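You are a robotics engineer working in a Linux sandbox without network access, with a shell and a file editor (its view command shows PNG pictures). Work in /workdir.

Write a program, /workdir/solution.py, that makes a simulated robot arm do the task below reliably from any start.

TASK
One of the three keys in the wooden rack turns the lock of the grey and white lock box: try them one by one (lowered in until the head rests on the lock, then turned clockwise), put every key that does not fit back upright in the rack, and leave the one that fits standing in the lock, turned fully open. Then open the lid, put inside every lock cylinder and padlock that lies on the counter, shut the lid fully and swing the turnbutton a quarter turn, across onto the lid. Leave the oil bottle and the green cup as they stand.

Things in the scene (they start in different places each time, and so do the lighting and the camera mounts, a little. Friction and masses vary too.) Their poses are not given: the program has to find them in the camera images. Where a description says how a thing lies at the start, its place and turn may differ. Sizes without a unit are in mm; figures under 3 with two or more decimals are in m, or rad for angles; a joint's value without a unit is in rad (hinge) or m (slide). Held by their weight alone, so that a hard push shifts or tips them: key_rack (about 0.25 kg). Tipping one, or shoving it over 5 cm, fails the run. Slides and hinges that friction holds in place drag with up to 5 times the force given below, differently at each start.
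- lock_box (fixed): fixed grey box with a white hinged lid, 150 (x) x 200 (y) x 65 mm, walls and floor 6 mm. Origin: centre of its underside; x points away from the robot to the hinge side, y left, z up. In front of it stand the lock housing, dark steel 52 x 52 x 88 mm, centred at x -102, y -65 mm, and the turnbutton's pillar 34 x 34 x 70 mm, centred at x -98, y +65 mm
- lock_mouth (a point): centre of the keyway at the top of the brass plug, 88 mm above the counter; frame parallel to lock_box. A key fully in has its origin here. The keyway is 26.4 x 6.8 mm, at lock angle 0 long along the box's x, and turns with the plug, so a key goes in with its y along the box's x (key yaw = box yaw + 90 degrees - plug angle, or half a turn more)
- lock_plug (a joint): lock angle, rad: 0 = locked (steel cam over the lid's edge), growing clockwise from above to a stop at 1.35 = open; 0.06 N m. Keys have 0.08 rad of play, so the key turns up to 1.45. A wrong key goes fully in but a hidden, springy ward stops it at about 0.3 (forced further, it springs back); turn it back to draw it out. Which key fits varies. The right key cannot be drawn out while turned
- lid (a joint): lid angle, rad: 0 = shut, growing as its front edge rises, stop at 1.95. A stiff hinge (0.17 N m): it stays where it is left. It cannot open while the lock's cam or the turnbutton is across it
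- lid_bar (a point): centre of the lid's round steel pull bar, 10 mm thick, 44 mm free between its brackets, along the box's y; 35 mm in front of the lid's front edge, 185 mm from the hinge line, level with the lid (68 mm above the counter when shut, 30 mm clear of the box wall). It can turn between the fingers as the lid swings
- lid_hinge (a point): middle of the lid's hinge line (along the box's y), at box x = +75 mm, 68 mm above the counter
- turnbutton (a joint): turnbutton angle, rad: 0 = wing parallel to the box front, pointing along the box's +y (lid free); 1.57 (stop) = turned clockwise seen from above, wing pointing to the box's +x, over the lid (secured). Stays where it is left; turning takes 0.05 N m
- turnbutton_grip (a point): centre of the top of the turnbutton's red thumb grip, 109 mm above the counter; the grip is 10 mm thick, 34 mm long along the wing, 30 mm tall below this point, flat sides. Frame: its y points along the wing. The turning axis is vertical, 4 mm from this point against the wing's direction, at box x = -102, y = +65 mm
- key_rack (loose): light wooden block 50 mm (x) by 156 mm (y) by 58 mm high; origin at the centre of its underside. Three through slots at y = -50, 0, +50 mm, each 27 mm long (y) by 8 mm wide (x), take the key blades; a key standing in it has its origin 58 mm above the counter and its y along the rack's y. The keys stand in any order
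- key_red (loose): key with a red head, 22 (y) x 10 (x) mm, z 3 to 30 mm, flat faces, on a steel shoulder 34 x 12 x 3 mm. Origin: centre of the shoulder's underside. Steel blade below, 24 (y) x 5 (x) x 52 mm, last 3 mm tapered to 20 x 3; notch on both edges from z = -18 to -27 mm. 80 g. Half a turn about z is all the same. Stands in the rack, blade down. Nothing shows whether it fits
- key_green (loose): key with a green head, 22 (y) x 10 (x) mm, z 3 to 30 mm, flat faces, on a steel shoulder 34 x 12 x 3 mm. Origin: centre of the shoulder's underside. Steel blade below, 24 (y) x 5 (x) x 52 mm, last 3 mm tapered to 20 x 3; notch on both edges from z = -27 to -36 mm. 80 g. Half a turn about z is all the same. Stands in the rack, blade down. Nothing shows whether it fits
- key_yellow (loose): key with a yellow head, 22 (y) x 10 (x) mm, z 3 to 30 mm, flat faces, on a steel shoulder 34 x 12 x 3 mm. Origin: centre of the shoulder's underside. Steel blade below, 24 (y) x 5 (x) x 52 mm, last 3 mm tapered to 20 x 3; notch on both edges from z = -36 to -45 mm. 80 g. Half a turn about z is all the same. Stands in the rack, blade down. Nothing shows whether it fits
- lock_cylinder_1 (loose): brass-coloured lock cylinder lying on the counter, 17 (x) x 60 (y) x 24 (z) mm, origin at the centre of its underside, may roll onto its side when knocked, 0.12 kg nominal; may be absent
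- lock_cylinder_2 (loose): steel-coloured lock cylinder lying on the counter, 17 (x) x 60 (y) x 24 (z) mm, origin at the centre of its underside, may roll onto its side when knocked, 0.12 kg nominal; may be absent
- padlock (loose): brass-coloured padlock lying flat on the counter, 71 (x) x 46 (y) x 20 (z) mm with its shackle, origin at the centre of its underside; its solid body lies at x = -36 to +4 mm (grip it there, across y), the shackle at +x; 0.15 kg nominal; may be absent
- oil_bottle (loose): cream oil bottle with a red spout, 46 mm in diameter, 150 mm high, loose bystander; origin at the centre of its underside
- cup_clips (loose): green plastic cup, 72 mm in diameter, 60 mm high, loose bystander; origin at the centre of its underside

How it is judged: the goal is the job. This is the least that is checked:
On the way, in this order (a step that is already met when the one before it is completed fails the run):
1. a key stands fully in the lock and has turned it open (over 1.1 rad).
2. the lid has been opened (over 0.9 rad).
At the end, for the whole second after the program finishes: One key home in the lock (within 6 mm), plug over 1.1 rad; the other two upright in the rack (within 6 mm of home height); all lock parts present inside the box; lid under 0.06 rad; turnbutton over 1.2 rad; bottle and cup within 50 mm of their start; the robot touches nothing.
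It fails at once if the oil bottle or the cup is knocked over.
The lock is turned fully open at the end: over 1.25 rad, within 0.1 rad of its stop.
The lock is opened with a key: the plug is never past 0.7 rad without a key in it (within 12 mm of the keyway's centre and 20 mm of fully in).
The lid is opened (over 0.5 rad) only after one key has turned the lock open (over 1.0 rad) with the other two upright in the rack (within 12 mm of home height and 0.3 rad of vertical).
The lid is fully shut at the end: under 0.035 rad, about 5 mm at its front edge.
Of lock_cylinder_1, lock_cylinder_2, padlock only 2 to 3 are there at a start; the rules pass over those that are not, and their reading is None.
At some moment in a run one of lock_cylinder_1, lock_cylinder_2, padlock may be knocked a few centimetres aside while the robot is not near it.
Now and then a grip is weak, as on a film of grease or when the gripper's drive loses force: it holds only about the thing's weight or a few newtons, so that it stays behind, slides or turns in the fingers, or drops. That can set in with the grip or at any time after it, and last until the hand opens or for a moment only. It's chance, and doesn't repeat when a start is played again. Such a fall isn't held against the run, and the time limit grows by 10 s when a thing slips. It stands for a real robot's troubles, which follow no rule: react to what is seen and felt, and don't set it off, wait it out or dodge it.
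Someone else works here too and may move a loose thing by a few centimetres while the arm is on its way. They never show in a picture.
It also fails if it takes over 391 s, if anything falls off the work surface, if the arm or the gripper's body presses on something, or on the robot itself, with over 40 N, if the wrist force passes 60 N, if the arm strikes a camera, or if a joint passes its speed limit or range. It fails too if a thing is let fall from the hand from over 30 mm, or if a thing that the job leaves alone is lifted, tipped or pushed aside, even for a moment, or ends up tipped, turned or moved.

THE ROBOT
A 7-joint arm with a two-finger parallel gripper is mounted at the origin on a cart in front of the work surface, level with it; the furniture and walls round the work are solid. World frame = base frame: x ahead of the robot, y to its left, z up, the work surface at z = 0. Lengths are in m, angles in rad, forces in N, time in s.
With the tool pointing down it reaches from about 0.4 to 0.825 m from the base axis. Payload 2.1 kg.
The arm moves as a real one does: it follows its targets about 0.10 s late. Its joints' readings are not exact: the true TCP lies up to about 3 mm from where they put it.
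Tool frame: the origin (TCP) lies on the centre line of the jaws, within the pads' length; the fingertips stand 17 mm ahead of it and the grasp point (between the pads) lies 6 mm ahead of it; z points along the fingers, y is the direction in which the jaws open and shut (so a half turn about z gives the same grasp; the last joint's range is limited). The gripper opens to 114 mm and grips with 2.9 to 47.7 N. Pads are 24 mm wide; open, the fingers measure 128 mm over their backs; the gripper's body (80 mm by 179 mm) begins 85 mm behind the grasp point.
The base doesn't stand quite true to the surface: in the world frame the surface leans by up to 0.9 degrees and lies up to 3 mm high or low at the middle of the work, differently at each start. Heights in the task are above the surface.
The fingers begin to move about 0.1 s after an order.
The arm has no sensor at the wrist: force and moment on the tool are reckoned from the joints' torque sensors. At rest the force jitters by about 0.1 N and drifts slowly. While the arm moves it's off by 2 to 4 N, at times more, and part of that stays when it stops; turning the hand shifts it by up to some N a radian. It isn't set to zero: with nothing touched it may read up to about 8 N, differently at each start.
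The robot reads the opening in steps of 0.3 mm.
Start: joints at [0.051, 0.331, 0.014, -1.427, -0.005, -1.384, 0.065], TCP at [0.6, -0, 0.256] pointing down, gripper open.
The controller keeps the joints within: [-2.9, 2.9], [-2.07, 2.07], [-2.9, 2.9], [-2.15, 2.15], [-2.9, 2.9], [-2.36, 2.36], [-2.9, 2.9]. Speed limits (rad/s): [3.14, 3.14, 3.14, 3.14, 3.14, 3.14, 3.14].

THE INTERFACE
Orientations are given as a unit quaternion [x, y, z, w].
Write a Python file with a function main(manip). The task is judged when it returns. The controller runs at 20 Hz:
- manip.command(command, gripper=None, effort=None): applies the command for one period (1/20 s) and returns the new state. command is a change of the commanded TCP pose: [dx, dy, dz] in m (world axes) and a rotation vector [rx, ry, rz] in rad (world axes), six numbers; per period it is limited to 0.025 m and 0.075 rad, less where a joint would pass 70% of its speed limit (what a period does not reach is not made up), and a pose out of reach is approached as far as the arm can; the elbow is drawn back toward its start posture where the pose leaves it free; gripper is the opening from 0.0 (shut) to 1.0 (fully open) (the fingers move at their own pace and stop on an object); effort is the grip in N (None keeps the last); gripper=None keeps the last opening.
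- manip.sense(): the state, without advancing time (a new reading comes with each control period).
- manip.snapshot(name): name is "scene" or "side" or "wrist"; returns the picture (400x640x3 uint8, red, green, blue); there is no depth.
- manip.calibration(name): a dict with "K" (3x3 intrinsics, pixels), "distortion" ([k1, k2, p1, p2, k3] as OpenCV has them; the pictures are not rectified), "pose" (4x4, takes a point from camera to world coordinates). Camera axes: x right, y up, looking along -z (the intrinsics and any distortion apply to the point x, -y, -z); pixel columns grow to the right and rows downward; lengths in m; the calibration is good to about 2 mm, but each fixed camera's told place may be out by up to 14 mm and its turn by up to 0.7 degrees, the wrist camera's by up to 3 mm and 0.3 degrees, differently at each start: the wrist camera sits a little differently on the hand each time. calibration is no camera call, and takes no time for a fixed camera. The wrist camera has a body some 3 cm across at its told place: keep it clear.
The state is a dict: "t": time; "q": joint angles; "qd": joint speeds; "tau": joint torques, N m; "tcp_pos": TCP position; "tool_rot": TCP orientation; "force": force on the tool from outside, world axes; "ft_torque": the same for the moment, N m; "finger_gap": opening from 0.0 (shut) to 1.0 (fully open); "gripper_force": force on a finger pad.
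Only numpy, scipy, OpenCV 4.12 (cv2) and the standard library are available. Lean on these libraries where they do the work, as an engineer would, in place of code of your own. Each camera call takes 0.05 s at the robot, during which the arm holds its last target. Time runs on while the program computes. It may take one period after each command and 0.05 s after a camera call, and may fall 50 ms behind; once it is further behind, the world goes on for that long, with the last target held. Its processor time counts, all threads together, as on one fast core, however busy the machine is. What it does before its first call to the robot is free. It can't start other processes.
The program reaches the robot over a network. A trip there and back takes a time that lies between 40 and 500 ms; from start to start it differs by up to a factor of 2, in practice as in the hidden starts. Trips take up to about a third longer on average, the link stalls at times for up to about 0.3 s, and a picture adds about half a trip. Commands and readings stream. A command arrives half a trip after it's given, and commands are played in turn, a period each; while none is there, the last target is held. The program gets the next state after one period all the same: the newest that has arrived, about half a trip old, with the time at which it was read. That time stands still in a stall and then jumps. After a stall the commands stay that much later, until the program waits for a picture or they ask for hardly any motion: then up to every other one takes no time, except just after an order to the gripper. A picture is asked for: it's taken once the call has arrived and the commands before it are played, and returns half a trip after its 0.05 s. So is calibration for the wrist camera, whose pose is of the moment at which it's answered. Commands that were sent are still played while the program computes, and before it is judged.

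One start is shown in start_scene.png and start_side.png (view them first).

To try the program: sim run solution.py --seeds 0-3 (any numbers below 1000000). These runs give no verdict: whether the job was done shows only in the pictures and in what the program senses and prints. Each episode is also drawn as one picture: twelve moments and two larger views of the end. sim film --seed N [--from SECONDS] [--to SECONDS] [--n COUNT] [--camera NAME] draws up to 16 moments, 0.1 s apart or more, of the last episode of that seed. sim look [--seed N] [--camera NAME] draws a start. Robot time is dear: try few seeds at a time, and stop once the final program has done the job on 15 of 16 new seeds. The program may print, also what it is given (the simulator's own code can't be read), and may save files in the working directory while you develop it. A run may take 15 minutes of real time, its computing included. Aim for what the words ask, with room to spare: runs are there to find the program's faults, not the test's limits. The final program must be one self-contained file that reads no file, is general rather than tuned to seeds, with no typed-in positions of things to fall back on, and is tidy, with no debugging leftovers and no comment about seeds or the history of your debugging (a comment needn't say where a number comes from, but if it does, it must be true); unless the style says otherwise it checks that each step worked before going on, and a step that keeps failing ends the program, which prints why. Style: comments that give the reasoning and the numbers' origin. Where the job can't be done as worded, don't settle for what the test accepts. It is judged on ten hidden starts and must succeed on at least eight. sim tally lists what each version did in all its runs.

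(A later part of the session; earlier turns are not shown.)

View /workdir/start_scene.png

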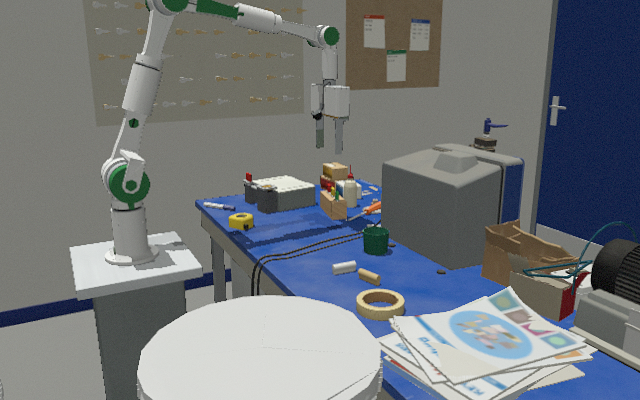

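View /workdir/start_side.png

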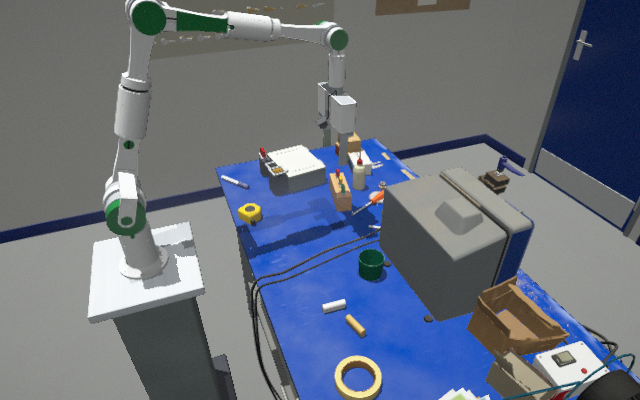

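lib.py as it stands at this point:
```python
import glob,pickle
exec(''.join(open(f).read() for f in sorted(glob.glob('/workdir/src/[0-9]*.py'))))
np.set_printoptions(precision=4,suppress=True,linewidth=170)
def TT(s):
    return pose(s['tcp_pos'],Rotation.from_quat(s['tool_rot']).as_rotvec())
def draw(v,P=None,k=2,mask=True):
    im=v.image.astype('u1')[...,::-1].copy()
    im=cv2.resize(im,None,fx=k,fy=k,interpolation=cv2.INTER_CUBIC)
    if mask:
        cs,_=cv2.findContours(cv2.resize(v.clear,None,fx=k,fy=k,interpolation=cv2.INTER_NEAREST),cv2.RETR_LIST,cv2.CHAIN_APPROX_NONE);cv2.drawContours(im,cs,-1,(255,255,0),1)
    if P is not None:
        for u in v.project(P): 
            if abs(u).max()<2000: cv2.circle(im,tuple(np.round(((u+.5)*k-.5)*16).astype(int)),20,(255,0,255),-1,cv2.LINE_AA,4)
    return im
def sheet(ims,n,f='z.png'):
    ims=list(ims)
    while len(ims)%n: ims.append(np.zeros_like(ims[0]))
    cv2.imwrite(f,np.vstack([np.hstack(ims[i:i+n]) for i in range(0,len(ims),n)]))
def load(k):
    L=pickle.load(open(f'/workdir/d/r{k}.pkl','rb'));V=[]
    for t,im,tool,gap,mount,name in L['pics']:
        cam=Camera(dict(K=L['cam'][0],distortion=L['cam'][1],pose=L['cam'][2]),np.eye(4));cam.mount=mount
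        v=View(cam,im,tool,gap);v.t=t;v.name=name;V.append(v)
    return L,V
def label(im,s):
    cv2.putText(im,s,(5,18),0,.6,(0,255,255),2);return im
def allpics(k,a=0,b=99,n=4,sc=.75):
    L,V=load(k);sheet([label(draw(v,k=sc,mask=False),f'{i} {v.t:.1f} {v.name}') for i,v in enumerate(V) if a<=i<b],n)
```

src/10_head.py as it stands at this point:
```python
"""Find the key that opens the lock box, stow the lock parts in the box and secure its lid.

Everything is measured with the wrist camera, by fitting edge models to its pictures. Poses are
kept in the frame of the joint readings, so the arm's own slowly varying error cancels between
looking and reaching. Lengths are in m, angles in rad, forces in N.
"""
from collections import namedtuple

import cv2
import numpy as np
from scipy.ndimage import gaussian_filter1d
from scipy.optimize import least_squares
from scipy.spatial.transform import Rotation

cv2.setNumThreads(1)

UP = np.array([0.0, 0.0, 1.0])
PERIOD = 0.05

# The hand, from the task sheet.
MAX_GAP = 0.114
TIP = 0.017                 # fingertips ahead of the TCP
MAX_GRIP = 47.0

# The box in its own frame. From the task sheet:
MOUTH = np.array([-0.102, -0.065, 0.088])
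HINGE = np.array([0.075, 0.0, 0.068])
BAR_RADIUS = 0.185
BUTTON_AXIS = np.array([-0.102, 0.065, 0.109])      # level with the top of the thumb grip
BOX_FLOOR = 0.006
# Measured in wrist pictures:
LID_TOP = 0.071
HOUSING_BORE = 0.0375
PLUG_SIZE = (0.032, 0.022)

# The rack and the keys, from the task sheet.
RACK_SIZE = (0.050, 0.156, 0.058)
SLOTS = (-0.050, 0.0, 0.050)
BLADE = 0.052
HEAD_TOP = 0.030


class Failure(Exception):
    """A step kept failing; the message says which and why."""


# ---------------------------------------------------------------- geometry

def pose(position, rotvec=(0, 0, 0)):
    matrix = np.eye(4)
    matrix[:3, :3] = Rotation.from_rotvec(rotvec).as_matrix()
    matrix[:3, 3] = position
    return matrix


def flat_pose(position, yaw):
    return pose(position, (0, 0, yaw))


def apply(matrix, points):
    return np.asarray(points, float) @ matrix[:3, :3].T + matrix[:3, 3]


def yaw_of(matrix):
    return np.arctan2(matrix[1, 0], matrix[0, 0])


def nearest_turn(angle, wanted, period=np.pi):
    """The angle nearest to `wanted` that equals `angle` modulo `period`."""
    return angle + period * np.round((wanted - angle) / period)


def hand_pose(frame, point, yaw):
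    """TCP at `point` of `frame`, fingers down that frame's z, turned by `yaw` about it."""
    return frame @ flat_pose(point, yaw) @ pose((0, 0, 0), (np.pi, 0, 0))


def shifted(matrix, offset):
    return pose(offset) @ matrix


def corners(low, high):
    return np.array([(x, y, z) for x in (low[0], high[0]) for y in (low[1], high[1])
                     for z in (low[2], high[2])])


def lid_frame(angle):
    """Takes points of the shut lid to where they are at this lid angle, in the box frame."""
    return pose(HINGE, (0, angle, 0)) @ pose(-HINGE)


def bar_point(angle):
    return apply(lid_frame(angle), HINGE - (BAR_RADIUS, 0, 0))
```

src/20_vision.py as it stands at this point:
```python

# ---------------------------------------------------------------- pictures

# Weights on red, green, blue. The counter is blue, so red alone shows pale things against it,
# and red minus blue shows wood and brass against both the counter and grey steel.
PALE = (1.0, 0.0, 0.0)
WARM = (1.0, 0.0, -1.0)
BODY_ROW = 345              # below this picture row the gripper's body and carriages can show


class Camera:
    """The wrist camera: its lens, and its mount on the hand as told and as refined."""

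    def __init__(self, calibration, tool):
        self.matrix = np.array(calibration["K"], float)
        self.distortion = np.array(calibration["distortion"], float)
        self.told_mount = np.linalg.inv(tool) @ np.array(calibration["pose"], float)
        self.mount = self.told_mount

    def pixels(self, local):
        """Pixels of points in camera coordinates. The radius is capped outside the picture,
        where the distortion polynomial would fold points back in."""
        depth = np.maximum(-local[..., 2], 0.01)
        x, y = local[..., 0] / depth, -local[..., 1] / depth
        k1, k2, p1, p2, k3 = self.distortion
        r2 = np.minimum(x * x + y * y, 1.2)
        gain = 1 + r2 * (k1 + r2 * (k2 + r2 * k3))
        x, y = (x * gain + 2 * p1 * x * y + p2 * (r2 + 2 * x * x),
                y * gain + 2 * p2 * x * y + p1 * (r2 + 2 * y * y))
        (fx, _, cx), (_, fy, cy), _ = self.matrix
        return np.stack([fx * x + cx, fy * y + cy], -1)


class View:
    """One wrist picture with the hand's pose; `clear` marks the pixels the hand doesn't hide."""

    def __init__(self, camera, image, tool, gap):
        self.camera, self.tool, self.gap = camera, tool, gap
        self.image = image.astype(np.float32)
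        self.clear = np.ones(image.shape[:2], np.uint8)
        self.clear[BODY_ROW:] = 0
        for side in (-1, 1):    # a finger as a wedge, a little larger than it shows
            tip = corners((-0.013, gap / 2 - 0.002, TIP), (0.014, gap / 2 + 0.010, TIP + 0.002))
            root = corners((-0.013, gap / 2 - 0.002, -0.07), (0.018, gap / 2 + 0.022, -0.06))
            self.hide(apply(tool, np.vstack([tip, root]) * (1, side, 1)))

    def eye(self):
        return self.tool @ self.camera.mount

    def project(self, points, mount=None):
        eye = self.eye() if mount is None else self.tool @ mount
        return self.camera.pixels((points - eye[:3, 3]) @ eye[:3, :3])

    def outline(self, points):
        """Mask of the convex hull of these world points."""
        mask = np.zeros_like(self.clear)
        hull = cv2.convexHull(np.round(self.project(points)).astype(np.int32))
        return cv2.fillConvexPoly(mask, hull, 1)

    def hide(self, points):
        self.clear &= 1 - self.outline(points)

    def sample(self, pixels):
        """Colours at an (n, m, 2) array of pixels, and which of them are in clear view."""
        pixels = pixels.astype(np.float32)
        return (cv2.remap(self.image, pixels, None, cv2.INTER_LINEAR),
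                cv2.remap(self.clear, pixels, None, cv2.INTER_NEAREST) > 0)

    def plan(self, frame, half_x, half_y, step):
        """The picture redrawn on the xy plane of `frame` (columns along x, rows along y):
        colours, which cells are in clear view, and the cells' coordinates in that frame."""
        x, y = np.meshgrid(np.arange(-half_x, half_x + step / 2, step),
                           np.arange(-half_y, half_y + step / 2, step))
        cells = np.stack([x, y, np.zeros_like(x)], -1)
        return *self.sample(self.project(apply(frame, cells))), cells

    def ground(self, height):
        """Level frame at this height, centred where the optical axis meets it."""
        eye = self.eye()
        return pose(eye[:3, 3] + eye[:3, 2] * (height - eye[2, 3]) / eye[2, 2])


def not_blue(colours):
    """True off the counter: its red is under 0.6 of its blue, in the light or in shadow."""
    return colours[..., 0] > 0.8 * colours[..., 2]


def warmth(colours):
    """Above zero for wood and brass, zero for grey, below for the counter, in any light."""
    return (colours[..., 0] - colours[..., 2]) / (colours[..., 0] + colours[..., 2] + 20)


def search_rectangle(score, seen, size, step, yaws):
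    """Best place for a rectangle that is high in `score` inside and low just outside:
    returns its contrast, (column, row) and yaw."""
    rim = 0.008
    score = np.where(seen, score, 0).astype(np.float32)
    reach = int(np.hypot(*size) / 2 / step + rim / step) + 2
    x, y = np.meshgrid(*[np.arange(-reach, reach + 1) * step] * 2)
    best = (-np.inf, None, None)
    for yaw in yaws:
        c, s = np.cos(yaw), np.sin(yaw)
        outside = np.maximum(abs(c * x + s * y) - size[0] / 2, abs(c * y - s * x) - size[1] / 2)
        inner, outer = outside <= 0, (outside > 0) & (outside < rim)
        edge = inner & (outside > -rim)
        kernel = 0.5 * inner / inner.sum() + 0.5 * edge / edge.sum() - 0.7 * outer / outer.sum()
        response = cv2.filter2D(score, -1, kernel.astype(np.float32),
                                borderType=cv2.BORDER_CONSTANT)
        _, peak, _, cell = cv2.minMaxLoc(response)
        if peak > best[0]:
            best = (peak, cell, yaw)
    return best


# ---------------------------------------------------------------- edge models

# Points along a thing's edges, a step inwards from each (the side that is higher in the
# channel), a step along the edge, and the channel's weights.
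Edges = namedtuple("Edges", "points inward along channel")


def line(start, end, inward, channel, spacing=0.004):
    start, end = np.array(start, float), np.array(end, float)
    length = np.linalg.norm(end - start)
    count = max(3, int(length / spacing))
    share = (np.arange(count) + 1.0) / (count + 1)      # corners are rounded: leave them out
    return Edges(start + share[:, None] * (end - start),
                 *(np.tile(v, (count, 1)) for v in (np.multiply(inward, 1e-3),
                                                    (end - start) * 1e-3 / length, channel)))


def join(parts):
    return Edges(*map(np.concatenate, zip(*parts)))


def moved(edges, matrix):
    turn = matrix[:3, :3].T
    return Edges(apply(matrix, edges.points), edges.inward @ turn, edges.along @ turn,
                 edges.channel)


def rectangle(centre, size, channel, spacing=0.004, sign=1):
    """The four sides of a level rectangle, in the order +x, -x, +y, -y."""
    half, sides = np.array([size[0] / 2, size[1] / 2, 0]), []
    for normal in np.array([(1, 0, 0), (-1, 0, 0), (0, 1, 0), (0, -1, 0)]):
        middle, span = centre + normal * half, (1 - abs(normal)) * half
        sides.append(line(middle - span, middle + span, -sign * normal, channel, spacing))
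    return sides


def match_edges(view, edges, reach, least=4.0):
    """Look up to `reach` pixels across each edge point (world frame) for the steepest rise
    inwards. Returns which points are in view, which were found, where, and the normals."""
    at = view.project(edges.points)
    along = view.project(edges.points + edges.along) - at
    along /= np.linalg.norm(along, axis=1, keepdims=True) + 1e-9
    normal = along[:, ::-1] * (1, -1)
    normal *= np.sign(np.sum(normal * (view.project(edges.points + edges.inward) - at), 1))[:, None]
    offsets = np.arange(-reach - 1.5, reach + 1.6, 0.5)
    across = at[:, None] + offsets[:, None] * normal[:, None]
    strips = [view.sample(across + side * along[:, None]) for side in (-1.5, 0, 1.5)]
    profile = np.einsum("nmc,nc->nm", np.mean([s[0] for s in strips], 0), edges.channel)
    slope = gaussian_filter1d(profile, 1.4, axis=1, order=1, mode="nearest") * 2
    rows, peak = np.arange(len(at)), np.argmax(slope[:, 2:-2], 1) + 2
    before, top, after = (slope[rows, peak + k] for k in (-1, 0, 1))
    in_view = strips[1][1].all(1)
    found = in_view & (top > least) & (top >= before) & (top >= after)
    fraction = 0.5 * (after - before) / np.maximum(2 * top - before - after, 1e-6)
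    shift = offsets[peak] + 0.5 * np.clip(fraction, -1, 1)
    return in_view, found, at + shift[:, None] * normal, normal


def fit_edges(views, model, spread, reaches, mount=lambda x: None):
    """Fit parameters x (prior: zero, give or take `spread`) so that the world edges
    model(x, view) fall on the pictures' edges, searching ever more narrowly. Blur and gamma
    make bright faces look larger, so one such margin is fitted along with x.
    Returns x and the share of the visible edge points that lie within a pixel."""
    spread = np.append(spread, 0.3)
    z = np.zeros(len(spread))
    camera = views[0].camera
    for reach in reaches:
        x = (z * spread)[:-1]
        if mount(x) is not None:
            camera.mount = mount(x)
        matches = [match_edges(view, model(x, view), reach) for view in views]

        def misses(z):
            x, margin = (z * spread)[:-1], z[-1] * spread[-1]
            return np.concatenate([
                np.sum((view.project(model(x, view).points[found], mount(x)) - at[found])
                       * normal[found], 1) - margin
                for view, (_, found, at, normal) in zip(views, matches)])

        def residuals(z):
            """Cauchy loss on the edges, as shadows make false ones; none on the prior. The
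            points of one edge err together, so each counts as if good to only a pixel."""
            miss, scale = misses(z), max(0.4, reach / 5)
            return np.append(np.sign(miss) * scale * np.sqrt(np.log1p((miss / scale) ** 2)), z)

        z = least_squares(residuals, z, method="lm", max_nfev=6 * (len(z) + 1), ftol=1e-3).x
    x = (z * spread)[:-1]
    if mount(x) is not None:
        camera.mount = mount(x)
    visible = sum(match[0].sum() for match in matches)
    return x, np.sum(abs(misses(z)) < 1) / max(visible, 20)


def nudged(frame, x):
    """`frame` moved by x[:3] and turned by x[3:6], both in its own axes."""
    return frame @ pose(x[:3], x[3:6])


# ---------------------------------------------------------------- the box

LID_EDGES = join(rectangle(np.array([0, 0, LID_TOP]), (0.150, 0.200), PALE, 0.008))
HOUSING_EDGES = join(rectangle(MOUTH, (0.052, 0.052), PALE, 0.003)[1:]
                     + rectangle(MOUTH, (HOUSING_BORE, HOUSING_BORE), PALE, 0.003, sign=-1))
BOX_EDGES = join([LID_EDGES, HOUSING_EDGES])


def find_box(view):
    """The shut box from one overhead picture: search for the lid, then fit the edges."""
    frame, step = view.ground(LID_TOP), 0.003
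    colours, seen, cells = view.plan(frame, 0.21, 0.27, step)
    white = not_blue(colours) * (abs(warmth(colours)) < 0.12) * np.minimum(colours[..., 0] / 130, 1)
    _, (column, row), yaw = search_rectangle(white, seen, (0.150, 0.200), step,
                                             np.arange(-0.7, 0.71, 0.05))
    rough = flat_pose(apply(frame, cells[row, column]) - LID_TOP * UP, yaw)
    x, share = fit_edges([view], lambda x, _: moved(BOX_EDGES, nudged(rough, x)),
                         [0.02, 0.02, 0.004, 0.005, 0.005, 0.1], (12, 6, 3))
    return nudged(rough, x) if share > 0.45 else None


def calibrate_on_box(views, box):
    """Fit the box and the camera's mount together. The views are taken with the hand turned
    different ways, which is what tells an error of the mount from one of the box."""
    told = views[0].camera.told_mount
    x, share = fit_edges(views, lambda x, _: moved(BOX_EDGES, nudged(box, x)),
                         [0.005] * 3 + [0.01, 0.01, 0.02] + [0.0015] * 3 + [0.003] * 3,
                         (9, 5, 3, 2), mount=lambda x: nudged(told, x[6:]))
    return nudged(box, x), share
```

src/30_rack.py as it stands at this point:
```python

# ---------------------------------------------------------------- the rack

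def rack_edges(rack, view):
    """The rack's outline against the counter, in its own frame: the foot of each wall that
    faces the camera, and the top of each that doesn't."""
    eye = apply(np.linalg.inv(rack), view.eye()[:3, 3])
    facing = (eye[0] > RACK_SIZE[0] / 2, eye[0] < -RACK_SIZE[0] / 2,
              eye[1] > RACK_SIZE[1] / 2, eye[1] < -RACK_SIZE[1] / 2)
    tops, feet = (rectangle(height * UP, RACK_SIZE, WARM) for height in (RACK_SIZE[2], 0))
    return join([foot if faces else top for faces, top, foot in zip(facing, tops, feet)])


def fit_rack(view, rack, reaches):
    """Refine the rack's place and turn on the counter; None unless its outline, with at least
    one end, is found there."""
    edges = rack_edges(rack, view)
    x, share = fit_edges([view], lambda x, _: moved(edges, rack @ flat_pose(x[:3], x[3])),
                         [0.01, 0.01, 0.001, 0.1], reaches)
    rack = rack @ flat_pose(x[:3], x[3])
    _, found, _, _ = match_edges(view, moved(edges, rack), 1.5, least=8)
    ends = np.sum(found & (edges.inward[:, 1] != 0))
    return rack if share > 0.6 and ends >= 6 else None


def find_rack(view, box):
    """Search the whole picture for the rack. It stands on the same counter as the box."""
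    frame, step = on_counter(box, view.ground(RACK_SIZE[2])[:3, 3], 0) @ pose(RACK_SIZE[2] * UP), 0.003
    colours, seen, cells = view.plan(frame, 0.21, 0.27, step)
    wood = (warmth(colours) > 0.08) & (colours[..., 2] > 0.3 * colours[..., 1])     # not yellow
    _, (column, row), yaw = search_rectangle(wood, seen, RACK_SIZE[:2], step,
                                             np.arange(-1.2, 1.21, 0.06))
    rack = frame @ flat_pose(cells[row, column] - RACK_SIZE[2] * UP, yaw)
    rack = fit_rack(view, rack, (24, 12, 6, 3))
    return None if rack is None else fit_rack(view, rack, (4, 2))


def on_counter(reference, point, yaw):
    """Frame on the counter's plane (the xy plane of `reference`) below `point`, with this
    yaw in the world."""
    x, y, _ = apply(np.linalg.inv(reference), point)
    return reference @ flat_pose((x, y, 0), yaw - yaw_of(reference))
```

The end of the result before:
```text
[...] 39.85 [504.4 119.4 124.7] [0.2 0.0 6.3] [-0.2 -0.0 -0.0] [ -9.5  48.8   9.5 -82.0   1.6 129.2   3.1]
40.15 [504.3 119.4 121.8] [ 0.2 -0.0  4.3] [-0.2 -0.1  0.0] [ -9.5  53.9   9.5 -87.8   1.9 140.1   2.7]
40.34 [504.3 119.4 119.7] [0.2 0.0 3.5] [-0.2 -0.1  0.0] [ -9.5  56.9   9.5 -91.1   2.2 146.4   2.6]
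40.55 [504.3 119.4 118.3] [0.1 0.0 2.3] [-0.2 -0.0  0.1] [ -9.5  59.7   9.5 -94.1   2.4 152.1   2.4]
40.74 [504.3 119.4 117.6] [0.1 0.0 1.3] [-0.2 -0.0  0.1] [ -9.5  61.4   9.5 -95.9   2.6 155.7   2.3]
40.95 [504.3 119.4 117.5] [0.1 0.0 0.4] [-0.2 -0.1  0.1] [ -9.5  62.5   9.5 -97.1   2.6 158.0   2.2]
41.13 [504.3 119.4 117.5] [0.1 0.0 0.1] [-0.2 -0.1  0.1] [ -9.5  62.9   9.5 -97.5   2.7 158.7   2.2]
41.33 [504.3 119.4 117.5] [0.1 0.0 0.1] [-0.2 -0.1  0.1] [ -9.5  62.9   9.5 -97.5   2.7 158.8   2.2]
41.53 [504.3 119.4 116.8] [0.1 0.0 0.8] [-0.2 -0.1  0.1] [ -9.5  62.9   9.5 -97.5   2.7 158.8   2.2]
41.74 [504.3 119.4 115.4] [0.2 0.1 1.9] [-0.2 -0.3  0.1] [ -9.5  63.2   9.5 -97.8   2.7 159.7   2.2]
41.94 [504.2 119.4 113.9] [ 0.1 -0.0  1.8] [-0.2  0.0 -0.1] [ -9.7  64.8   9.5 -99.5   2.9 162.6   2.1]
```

```bash
cd /workdir; python3 - <<'E'
import re
s=open('src/10_head.py').read()
s=s.replace("from collections import namedtuple\n","import copy\nimport itertools\nfrom collections import namedtuple\n")
s=s.replace("from scipy.spatial.transform","from scipy.spatial import cKDTree\nfrom scipy.spatial.transform")
s=s.replace("""PLUG_SIZE = (0.032, 0.022)
""","""PLUG_SIZE = (0.032, 0.022)
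# The cam's inner end juts about 1.2 mm into the keyway, 10 mm down, and would catch the blade.
# So the blade is aimed nearly at the keyway's other end, which is chamfered.
KEYWAY_AIM = np.array([-0.001, 0.0, 0.0])
""")
s=s.replace("""HEAD_TOP = 0.030
""","""KEY_HEAD = ((-0.011, -0.005, 0.003), (0.011, 0.005, 0.030))     # x along the key's width
KEY_GRASP = 0.024           # TCP above the key's origin: the fingertips stay 4 mm off the shoulder
""")
s=s.replace('''

# ---------------------------------------------------------------- geometry''','''

class Slipped(Exception):
    """The key is no longer between the fingers."""


# ---------------------------------------------------------------- geometry''')
s+='''
def key_in_lock(box, angle):
    """Frame of a key fully in the lock; its x lies along the keyway."""
    return box @ flat_pose(MOUTH, -angle)


def key_in_rack(rack, slot):
    return rack @ flat_pose((0, slot, RACK_SIZE[2]), np.pi / 2)


def on_counter(reference, point, yaw):
    """Frame on the counter's plane (the xy plane of `reference`) below `point`, with this
    yaw in the world."""
    x, y, _ = apply(np.linalg.inv(reference), point)
    return reference @ flat_pose((x, y, 0), yaw - yaw_of(reference))

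'''
open('src/10_head.py','w').write(s)

s=open('src/20_vision.py').read()
s=s.replace("tip = corners((-0.013, gap / 2 - 0.002, TIP), (0.014, gap / 2 + 0.010, TIP + 0.002))","tip = corners((-0.012, gap / 2 - 0.002, TIP), (0.012, gap / 2 + 0.009, TIP + 0.002))")
s=s.replace("root = corners((-0.013, gap / 2 - 0.002, -0.07), (0.018, gap / 2 + 0.022, -0.06))","root = corners((-0.013, gap / 2 - 0.002, -0.07), (0.015, gap / 2 + 0.020, -0.06))")
s=s.replace('''    def hide(self, points):
        self.clear &= 1 - self.outline(points)

''','').replace("self.hide(apply(tool, np.vstack([tip, root]) * (1, side, 1)))","self.clear &= 1 - self.outline(apply(tool, np.vstack([tip, root]) * (1, side, 1)))")
s=s.replace('''    def ground(self, height):
        """Level frame at this height, centred where the optical axis meets it."""
        eye = self.eye()
        return pose(eye[:3, 3] + eye[:3, 2] * (height - eye[2, 3]) / eye[2, 2])
''','''    def ground(self, counter, height):
        """Frame at this height above the counter, centred where the optical axis meets it."""
        eye = self.eye()
        point = eye[:3, 3] + eye[:3, 2] * (height - eye[2, 3]) / eye[2, 2]
        return on_counter(counter, point, 0) @ pose(height * UP)
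''').replace("view.ground(LID_TOP)","view.ground(np.eye(4), LID_TOP)")
s=s.replace('''def search_rectangle(''','''def painted(colours, paint):
    """Mask of a strong red, green or yellow; wood and brass are paler, or of a hue between."""
    hsv = cv2.cvtColor(np.clip(colours, 0, 255).astype(np.uint8), cv2.COLOR_RGB2HSV)
    middle, spread, saturation = {"red": (0, 7, 140), "green": (67, 14, 120),
                                  "yellow": (26, 5, 165)}[paint]
    hue = (hsv[..., 0].astype(int) - middle + 90) % 180 - 90
    return (abs(hue) <= spread) & (hsv[..., 1] > saturation) & (hsv[..., 2] > 35)


def search_rectangle(''')
s=s.replace('''def fit_edges(''','''def edge_contrast(view, edges, poses, width=1.5):
    """For each candidate pose and edge point, the rise inwards across it, squashed to -1..1
    (zero where the point is out of view)."""
    def project(points):
        return view.project(points @ poses[:, :3, :3].transpose(0, 2, 1) + poses[:, None, :3, 3])

    at = project(edges.points)
    normal = (project(edges.points + edges.along) - at)[..., ::-1] * (1, -1)
    normal *= np.sign(np.sum(normal * (project(edges.points + edges.inward) - at), -1))[..., None]
    normal *= width / (np.linalg.norm(normal, axis=-1, keepdims=True) + 1e-9)
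    (inside, seen_in), (outside, seen_out) = view.sample(at + normal), view.sample(at - normal)
    return np.tanh(np.sum((inside - outside) * edges.channel, -1) / 30) * seen_in * seen_out


def fit_edges(''')
s+='''
def plug_angle(view, box, guess):
    """The lock's angle from the brass plug's long sides, or None if they aren't seen."""
    sides = join(rectangle(np.zeros(3), PLUG_SIZE, WARM, 0.0015)[2:])
    angles = guess + np.arange(-0.7, 0.7, 0.02)
    contrast = edge_contrast(view, sides, np.array([key_in_lock(box, a) for a in angles]))
    rough = angles[np.argmax(contrast.sum(1))]
    x, share = fit_edges(
        [view], lambda x, _: moved(sides, key_in_lock(box, rough + x[0]) @ pose((0, x[1], 0))),
        [0.1, 0.0005], (3, 2))
    return rough + x[0] if share > 0.4 else None


def lid_angle(view, box):
    """The lid's angle, or None. The box's rim looks much like a shut lid's outline, so the
    pull bar's brackets, which only the lid has, count for as much as the outline."""
    angles = np.arange(-0.02, 1.97, 0.005)
    poses = np.array([box @ lid_frame(a) for a in angles])

    def rise(lines):
        return np.maximum(edge_contrast(view, join(lines), poses, 2.0), 0).mean(1)

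    faces = [rectangle(np.array([-0.025, 0, z]), (0.100, 0.200), PALE, 0.008)[1:]
             for z in (LID_TOP, LID_TOP - 0.006)]
    outline = np.mean([np.maximum(rise([top]), rise([under])) for top, under in zip(*faces)], 0)
    front = HINGE[0] - BAR_RADIUS
    brackets = rise([line((front + 0.006, y, HINGE[2]), (-0.078, y, HINGE[2]), (0, inward, 0), PALE)
                     for y, inward in ((0.022, 1), (0.030, -1), (-0.022, -1), (-0.030, 1))])
    score = gaussian_filter1d(outline + brackets, 1.0)
    return angles[np.argmax(score)] if score.max() > 0.7 else None


def button_angle(views, box):
    """The turnbutton's angle, by laying its red grip over the pictures' red; None if not seen."""
    grip = corners((-0.005, -0.013, -0.030), (0.005, 0.021, 0))
    around = apply(box, corners(BUTTON_AXIS - (0.025, 0.025, 0.03), BUTTON_AXIS + (0.025, 0.025, 0)))
    reds = [painted(v.image, "red") & (v.outline(around) & v.clear > 0) for v in views]
    angles, overlaps = np.arange(-0.3, 1.8, 0.03), []
    for angle in angles:
        points = apply(box @ flat_pose(BUTTON_AXIS, -angle), grip)
        shapes = [v.outline(points) & v.clear > 0 for v in views]
        overlaps.append(sum(np.count_nonzero(r & s) for r, s in zip(reds, shapes))
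                        / max(sum(np.count_nonzero(r | s) for r, s in zip(reds, shapes)), 200))
    return angles[np.argmax(overlaps)] if max(overlaps) > 0.55 else None

'''
open('src/20_vision.py','w').write(s)

s=open('src/30_rack.py').read()
s=s[:s.index('def on_counter')]
s=s.replace("on_counter(box, view.ground(RACK_SIZE[2])[:3, 3], 0) @ pose(RACK_SIZE[2] * UP), 0.003","view.ground(box, RACK_SIZE[2]), 0.003").replace("the rack\n","the rack and the keys\n",1)
s+='''def standing_key(view, frame):
    """The colour of the key whose head stands upright at this key frame, or None."""
    low, high = np.array(KEY_HEAD)
    head = view.outline(apply(frame, corners(low + 0.002, high - 0.002))) & view.clear > 0
    for paint in ("red", "green", "yellow"):
        if head.sum() > 60 and painted(view.image[head][None], paint).mean() > 0.75:
            return paint
    return None


HELD_KEY = np.linalg.inv(hand_pose(np.eye(4), KEY_GRASP * UP, 0))      # key frame in the tool's


def key_in_hand(view, paint, steel):
    """The key's frame in the tool's, as a weak grip may have let it slide or swing between the
    pads; None if it isn't seen. The camera looks at the key's narrow side, where four edges
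    show: both ends of the head, the shoulder's end and the blade's. `steel` is the channel in
    which steel stands out from what lies below."""
    view = copy.copy(view)
    view.clear = np.ones_like(view.clear)
    head = cv2.GaussianBlur(painted(view.image, paint) * np.float32(100), (0, 0), 0.8)
    view.image = np.dstack([head, view.image @ np.float32(steel), head])

    def across(x, z, y_from, y_to, inward, channel):
        return line((x, y_from, z), (x, y_to, z), (inward, 0, 0), channel)

    edges = join([across(*HEAD_ENDS[0], -0.002, 0.002, -1, (1, 0, 0)),
                  across(*HEAD_ENDS[1], -0.002, 0.002, 1, (1, 0, 0)),
                  across(0.017, 0, 0.0035, 0.0055, -1, (0, 1, 0)),
                  across(0.012, 0.003 - BLADE, -0.002, 0.002, -1, (0, 1, 0))])
    pivot = 0.018 * UP      # the middle of the part of the head that the pads cover

    def held(slide, drop, swing):
        return HELD_KEY @ pose(pivot + (slide, 0, -drop), (0, swing, 0)) @ pose(-pivot)

    swings = np.arange(-0.39, 0.4, 0.013)
    shifts = np.array(list(itertools.product(np.arange(-0.003, 0.0031, 0.001),
                                             np.arange(-0.004, 0.023, 0.0015))))
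    poses = np.repeat([[held(0, 0, swing) for swing in swings]], len(shifts), 0)
    poses[..., :3, 3] += (shifts @ [HELD_KEY[:3, 0], -HELD_KEY[:3, 2]])[:, None]
    contrast = edge_contrast(view, edges, view.tool @ poses.reshape(-1, 4, 4)).mean(1)
    score = (contrast.reshape(len(shifts), -1) - 0.25 * abs(swings)       # small slips are likelier
             - (abs(shifts) @ (40, 2))[:, None])
    shift, swing = np.unravel_index(np.argmax(score), score.shape)
    rough = np.append(shifts[shift], swings[swing])
    x, share = fit_edges([view], lambda x, _: moved(edges, view.tool @ held(*(rough + x))),
                         [0.0007, 0.003, 0.03], (3, 2), enough=len(edges.points))
    return held(*(rough + x)) if share > 0.45 else None

'''
s=s.replace("HELD_KEY = np","HEAD_ENDS = ((0.0108, 0.0055), (-0.0098, 0.0290))      # x, z where the rounded head's outline shows\nHELD_KEY = np")
open('src/30_rack.py','w').write(s)
s=open('src/20_vision.py').read()
s=s.replace("mount=lambda x: None):","mount=lambda x: None, enough=20):").replace("max(visible, 20)","max(visible, enough)").replace("Returns x and the share of the visible edge points that lie within a pixel.","Returns x and the share of the visible edge points (or of `enough`) within a pixel.")
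open('src/20_vision.py','w').write(s)
E
cat > t10.py <<'E'
from lib import *
import time
for k in (1,2):
    L,V=load(k)
    V[0].camera.mount=V[0].camera.told_mount
    for v in V[1:4]: v.camera=V[0].camera
    box=find_box(V[0]);box,sh=calibrate_on_box(V[:4],box)
    print('button',button_angle(V[:1],box),button_angle(V[2:3],box),'lid',[lid_angle(v,box) for v in V[:4]])
    rack=find_rack(V[4],box);P=[standing_key(V[4],key_in_rack(rack,s)) for s in SLOTS];print(P)
    for i,v in enumerate(V):
        if v.gap<.012:
            lock=np.linalg.norm(v.tool[:2,3]-apply(box,MOUTH)[:2])<.01
            t=time.time();h=key_in_hand(v,P[0] if i<14 else P[1],(0,0,1) if lock else (-1,0,1));t=time.time()-t
            if h is None: print(i,None);continue
            d=np.linalg.inv(HELD_KEY)@h
            print(i,lock,round(t,2),d[:3,3]*1e3,'swing %.3f'%Rotation.from_matrix(d[:3,:3]).as_rotvec()[1],'tip',apply(d,(0,0,-BLADE))*1e3,plug_angle(v,box,0) if lock else '')
    v=V[6];m=painted(v.image,P[0])[:,282:298].any(1);r=np.nonzero(m[200:])[0]+200;print(r[0],r[-1],v.project(apply(v.tool@HELD_KEY,[(x,0,z) for x,z in HEAD_ENDS])))
E
python3 t10.py
```

```text
button 0.3899999999999993 0.20999999999999958 lid [np.float64(-0.009999999999999998), np.float64(0.025000000000000012), np.float64(0.010000000000000005), np.float64(0.020000000000000007)]
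[None, 'yellow', 'red']
Traceback (most recent call last):
  File "/workdir/t10.py", line 13, in <module>
    t=time.time();h=key_in_hand(v,P[0] if i<14 else P[1],(0,0,1) if lock else (-1,0,1));t=time.time()-t
                    ~~~~~~~~~~~^^^^^^^^^^^^^^^^^^^^^^^^^^^^^^^^^^^^^^^^^^^^^^^^^^^^^^^^
  File "<string>", line 488, in key_in_hand
  File "<string>", line 215, in painted
KeyError: None
```

```bash
cd /workdir; cat > t11.py <<'E'
from lib import *
for k in (1,2):
    L,V=load(k)
    box=find_box(V[0])
    for i in (4,5):
        v=V[i];rack=find_rack(v,box)
        if rack is None: print('none');continue
        for s in SLOTS:
            low, high = np.array(KEY_HEAD)
            head = v.outline(apply(key_in_rack(rack,s), corners(low + 0.002, high - 0.002)))>0
            hsv=cv2.cvtColor(v.image[head][None].astype('u1'),cv2.COLOR_RGB2HSV)[0]
            print(k,i,s,head.sum(),np.percentile(hsv,[10,50,90],axis=0).T.tolist())
E
python3 t11.py
```

```text
1 4 -0.05 341 [[43.0, 60.0, 62.0], [86.0, 124.0, 137.0], [72.0, 129.0, 150.0]]
1 4 0.0 334 [[20.300000000000004, 23.0, 26.0], [167.3, 194.0, 198.0], [127.30000000000001, 228.0, 235.0]]
1 4 0.05 306 [[1.0, 1.0, 2.0], [182.5, 195.0, 198.0], [158.5, 203.0, 224.0]]
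1 5 -0.05 708 [[53.0, 59.0, 64.0], [117.0, 126.0, 159.0], [103.0, 128.0, 221.0]]
1 5 0.0 674 [[21.0, 22.0, 22.0], [191.0, 195.0, 198.0], [202.0, 217.0, 222.0]]
1 5 0.05 757 [[4.0, 4.0, 4.0], [183.0, 186.0, 189.0], [245.0, 253.0, 254.0]]
2 4 -0.05 311 [[0.0, 1.0, 1.0], [211.0, 218.0, 222.0], [113.0, 166.0, 220.0]]
2 4 0.0 292 [[24.0, 26.0, 27.0], [206.0, 210.0, 213.90000000000003], [151.1, 237.0, 244.0]]
2 4 0.05 257 [[67.0, 67.0, 68.0], [172.0, 177.0, 182.0], [131.0, 152.0, 161.0]]
2 5 -0.05 716 [[0.0, 1.0, 1.0], [205.0, 209.0, 212.5], [140.0, 152.0, 155.0]]
2 5 0.0 661 [[27.0, 29.0, 30.0], [191.0, 195.0, 202.0], [251.0, 255.0, 255.0]]
2 5 0.05 770 [[67.0, 67.0, 68.0], [169.0, 172.0, 176.0], [171.0, 197.0, 210.0]]
```

```bash
cd /workdir; sed -i 's/"red": (0, 7, 140), "green": (67, 14, 120),/"red": (0, 8, 130), "green": (64, 20, 75),/; s/"yellow": (26, 5, 165)/"yellow": (26, 7, 155)/' src/20_vision.py; python3 t10.py
```

```text
button 0.3899999999999993 0.20999999999999958 lid [np.float64(-0.009999999999999998), np.float64(0.025000000000000012), np.float64(0.010000000000000005), np.float64(0.020000000000000007)]
['green', 'yellow', 'red']
6 False 0.03 [-0.3894 -0.     -2.5803] swing 0.020 tip [ -1.4519  -0.     -54.5695] 
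7 False 0.03 [ 0.0713  0.     -1.9501] swing 0.002 tip [ -0.0551   0.     -53.9499] 
8 True 0.03 [-0.757  -0.     -1.7031] swing 0.051 tip [ -3.4335  -0.     -53.6341] 0.002876897973179339
9 True 0.03 [-0.7942  0.     -1.7032] swing 0.053 tip [ -3.5397   0.     -53.6307] 0.009834632956634597
10 True 0.03 [-1.6561  0.     -8.6869] swing -0.075 tip [  2.2461   0.     -60.5403] -0.020766082266596847
11 True 0.03 [-0.7028 -0.     -1.3123] swing 0.041 tip [ -2.8246   0.     -53.269 ] None
12 True 0.03 [-0.7322  0.     -1.7447] swing 0.049 tip [ -3.2905  -0.     -53.6818] 0.0481848168348808
13 False 0.03 [ 1.0584 -0.     -1.5937] swing -0.058 tip [  4.0714  -0.     -53.5063] 
241 309 [[288.226  242.843 ]
 [285.5258 312.7455]]
button 0.11999999999999961 0.17999999999999955 lid [np.float64(-0.0049999999999999975), np.float64(0.03000000000000001), np.float64(0.010000000000000005), np.float64(0.05)]
['red', 'yellow', 'green']
6 False 0.03 [-0.2874  0.     -0.2288] swing 0.013 tip [ -0.9557  -0.     -52.2245] 
7 False 0.03 [-0.0901 -0.     -0.9268] swing 0.009 tip [ -0.5797   0.     -52.9245] 
8 True 0.03 [-0.0862 -0.     -1.0292] swing 0.003 tip [ -0.2674  -0.     -53.0289] 0.004185778601354522
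9 True 0.03 [-0.0856  0.     -0.9225] swing 0.004 tip [ -0.3094   0.     -52.922 ] 0.00186458863569618
10 True 0.03 [-0.5049 -0.     -0.1851] swing 0.026 tip [ -1.8621  -0.     -52.1674] None
11 True 0.03 [-1.2659 -0.      0.5618] swing 0.069 tip [ -4.8732   0.     -51.3129] None
12 True 0.03 [-0.0816  0.     -0.992 ] swing 0.003 tip [ -0.2586  -0.     -52.9917] 0.0631979370967014
13 False 0.03 [ 0.1236 -0.     -2.9417] swing -0.062 tip [  3.3597  -0.     -54.8409] 
15 False 0.03 [ 0.1571 -0.     -1.2789] swing -0.018 tip [  1.1108  -0.     -53.2702] 
16 False 0.03 [ -0.0877   0.     -11.7885] swing -0.058 tip [  2.9089   0.     -63.702 ] 
17 True 0.03 [-0.4195  0.     -9.882 ] swing 0.016 tip [ -1.2357   0.     -61.8756] 0.0627522060068739
18 True 0.03 [-0.3262 -0.     -9.9383] swing 0.009 tip [ -0.7967  -0.     -61.9362] 0.061625227776675055
243 313 [[294.1128 243.7602]
 [292.0174 313.6763]]
```

```bash
cd /workdir; cat > t12.py <<'E'
from lib import *
ims=[];b=[]
for k,I in ((1,(7,8,12,13)),(2,(8,12,13,16))):
    L,V=load(k)
    for i in I:
        v=V[i];c=v.image[185:265,270:320]
        ims.append(cv2.resize(c.astype('u1')[...,::-1],None,fx=5,fy=5,interpolation=cv2.INTER_CUBIC))
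        u=int(v.project(apply(v.tool@HELD_KEY,[(.012,0,-.049)]))[0,0]+.5)
        print(k,i,[tuple(int(x) for x in p) for p in v.image[198:232:3,u]])
        st=np.clip(1.6-abs(warmth(c))/.08,0,1)*np.clip((c[...,2]-30)/25,0,1)*255
        b.append(cv2.resize(np.dstack([st]*3).astype('u1'),None,fx=5,fy=5,interpolation=cv2.INTER_CUBIC))
sheet(ims+b,8)
E
python3 t12.py
```

View /workdir/z.png

```text
1 7 [(186, 137, 91), (185, 137, 91), (185, 135, 91), (180, 133, 92), (131, 117, 110), (134, 121, 115), (158, 145, 139), (142, 129, 123), (128, 116, 109), (131, 119, 113), (151, 141, 134), (153, 142, 133)]
1 8 [(51, 51, 49), (50, 51, 50), (47, 47, 45), (50, 49, 45), (83, 79, 75), (88, 85, 81), (157, 151, 143), (129, 123, 118), (76, 73, 69), (94, 90, 86), (157, 152, 143), (161, 154, 145)]
1 12 [(52, 50, 47), (49, 48, 46), (46, 45, 43), (47, 47, 45), (77, 74, 71), (86, 83, 79), (103, 98, 94), (90, 87, 82), (79, 77, 73), (95, 91, 87), (157, 151, 143), (162, 156, 147)]
1 13 [(191, 143, 95), (165, 128, 96), (74, 79, 121), (78, 81, 120), (122, 113, 108), (127, 118, 112), (153, 143, 136), (137, 127, 123), (122, 113, 107), (128, 118, 113), (147, 138, 131), (148, 139, 132)]
2 8 [(18, 16, 20), (16, 19, 20), (19, 20, 20), (17, 17, 18), (42, 42, 44), (86, 84, 85), (86, 87, 87), (87, 86, 86), (94, 93, 93), (94, 93, 93), (88, 87, 88), (92, 91, 92)]
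2 12 [(59, 46, 27), (53, 43, 24), (49, 40, 25), (43, 35, 23), (52, 48, 46), (85, 85, 85), (86, 85, 86), (86, 85, 86), (93, 92, 91), (93, 92, 93), (87, 86, 87), (92, 92, 91)]
2 13 [(252, 225, 161), (240, 192, 137), (132, 113, 132), (36, 58, 108), (69, 80, 112), (120, 119, 119), (122, 121, 123), (124, 123, 124), (133, 132, 132), (132, 131, 131), (123, 122, 124), (131, 131, 131)]
2 16 [(82, 76, 108), (86, 90, 144), (91, 100, 166), (100, 98, 116), (141, 139, 140), (135, 134, 134), (128, 127, 127), (127, 126, 126), (129, 127, 128), (136, 135, 135), (139, 139, 139), (137, 135, 137)]
```

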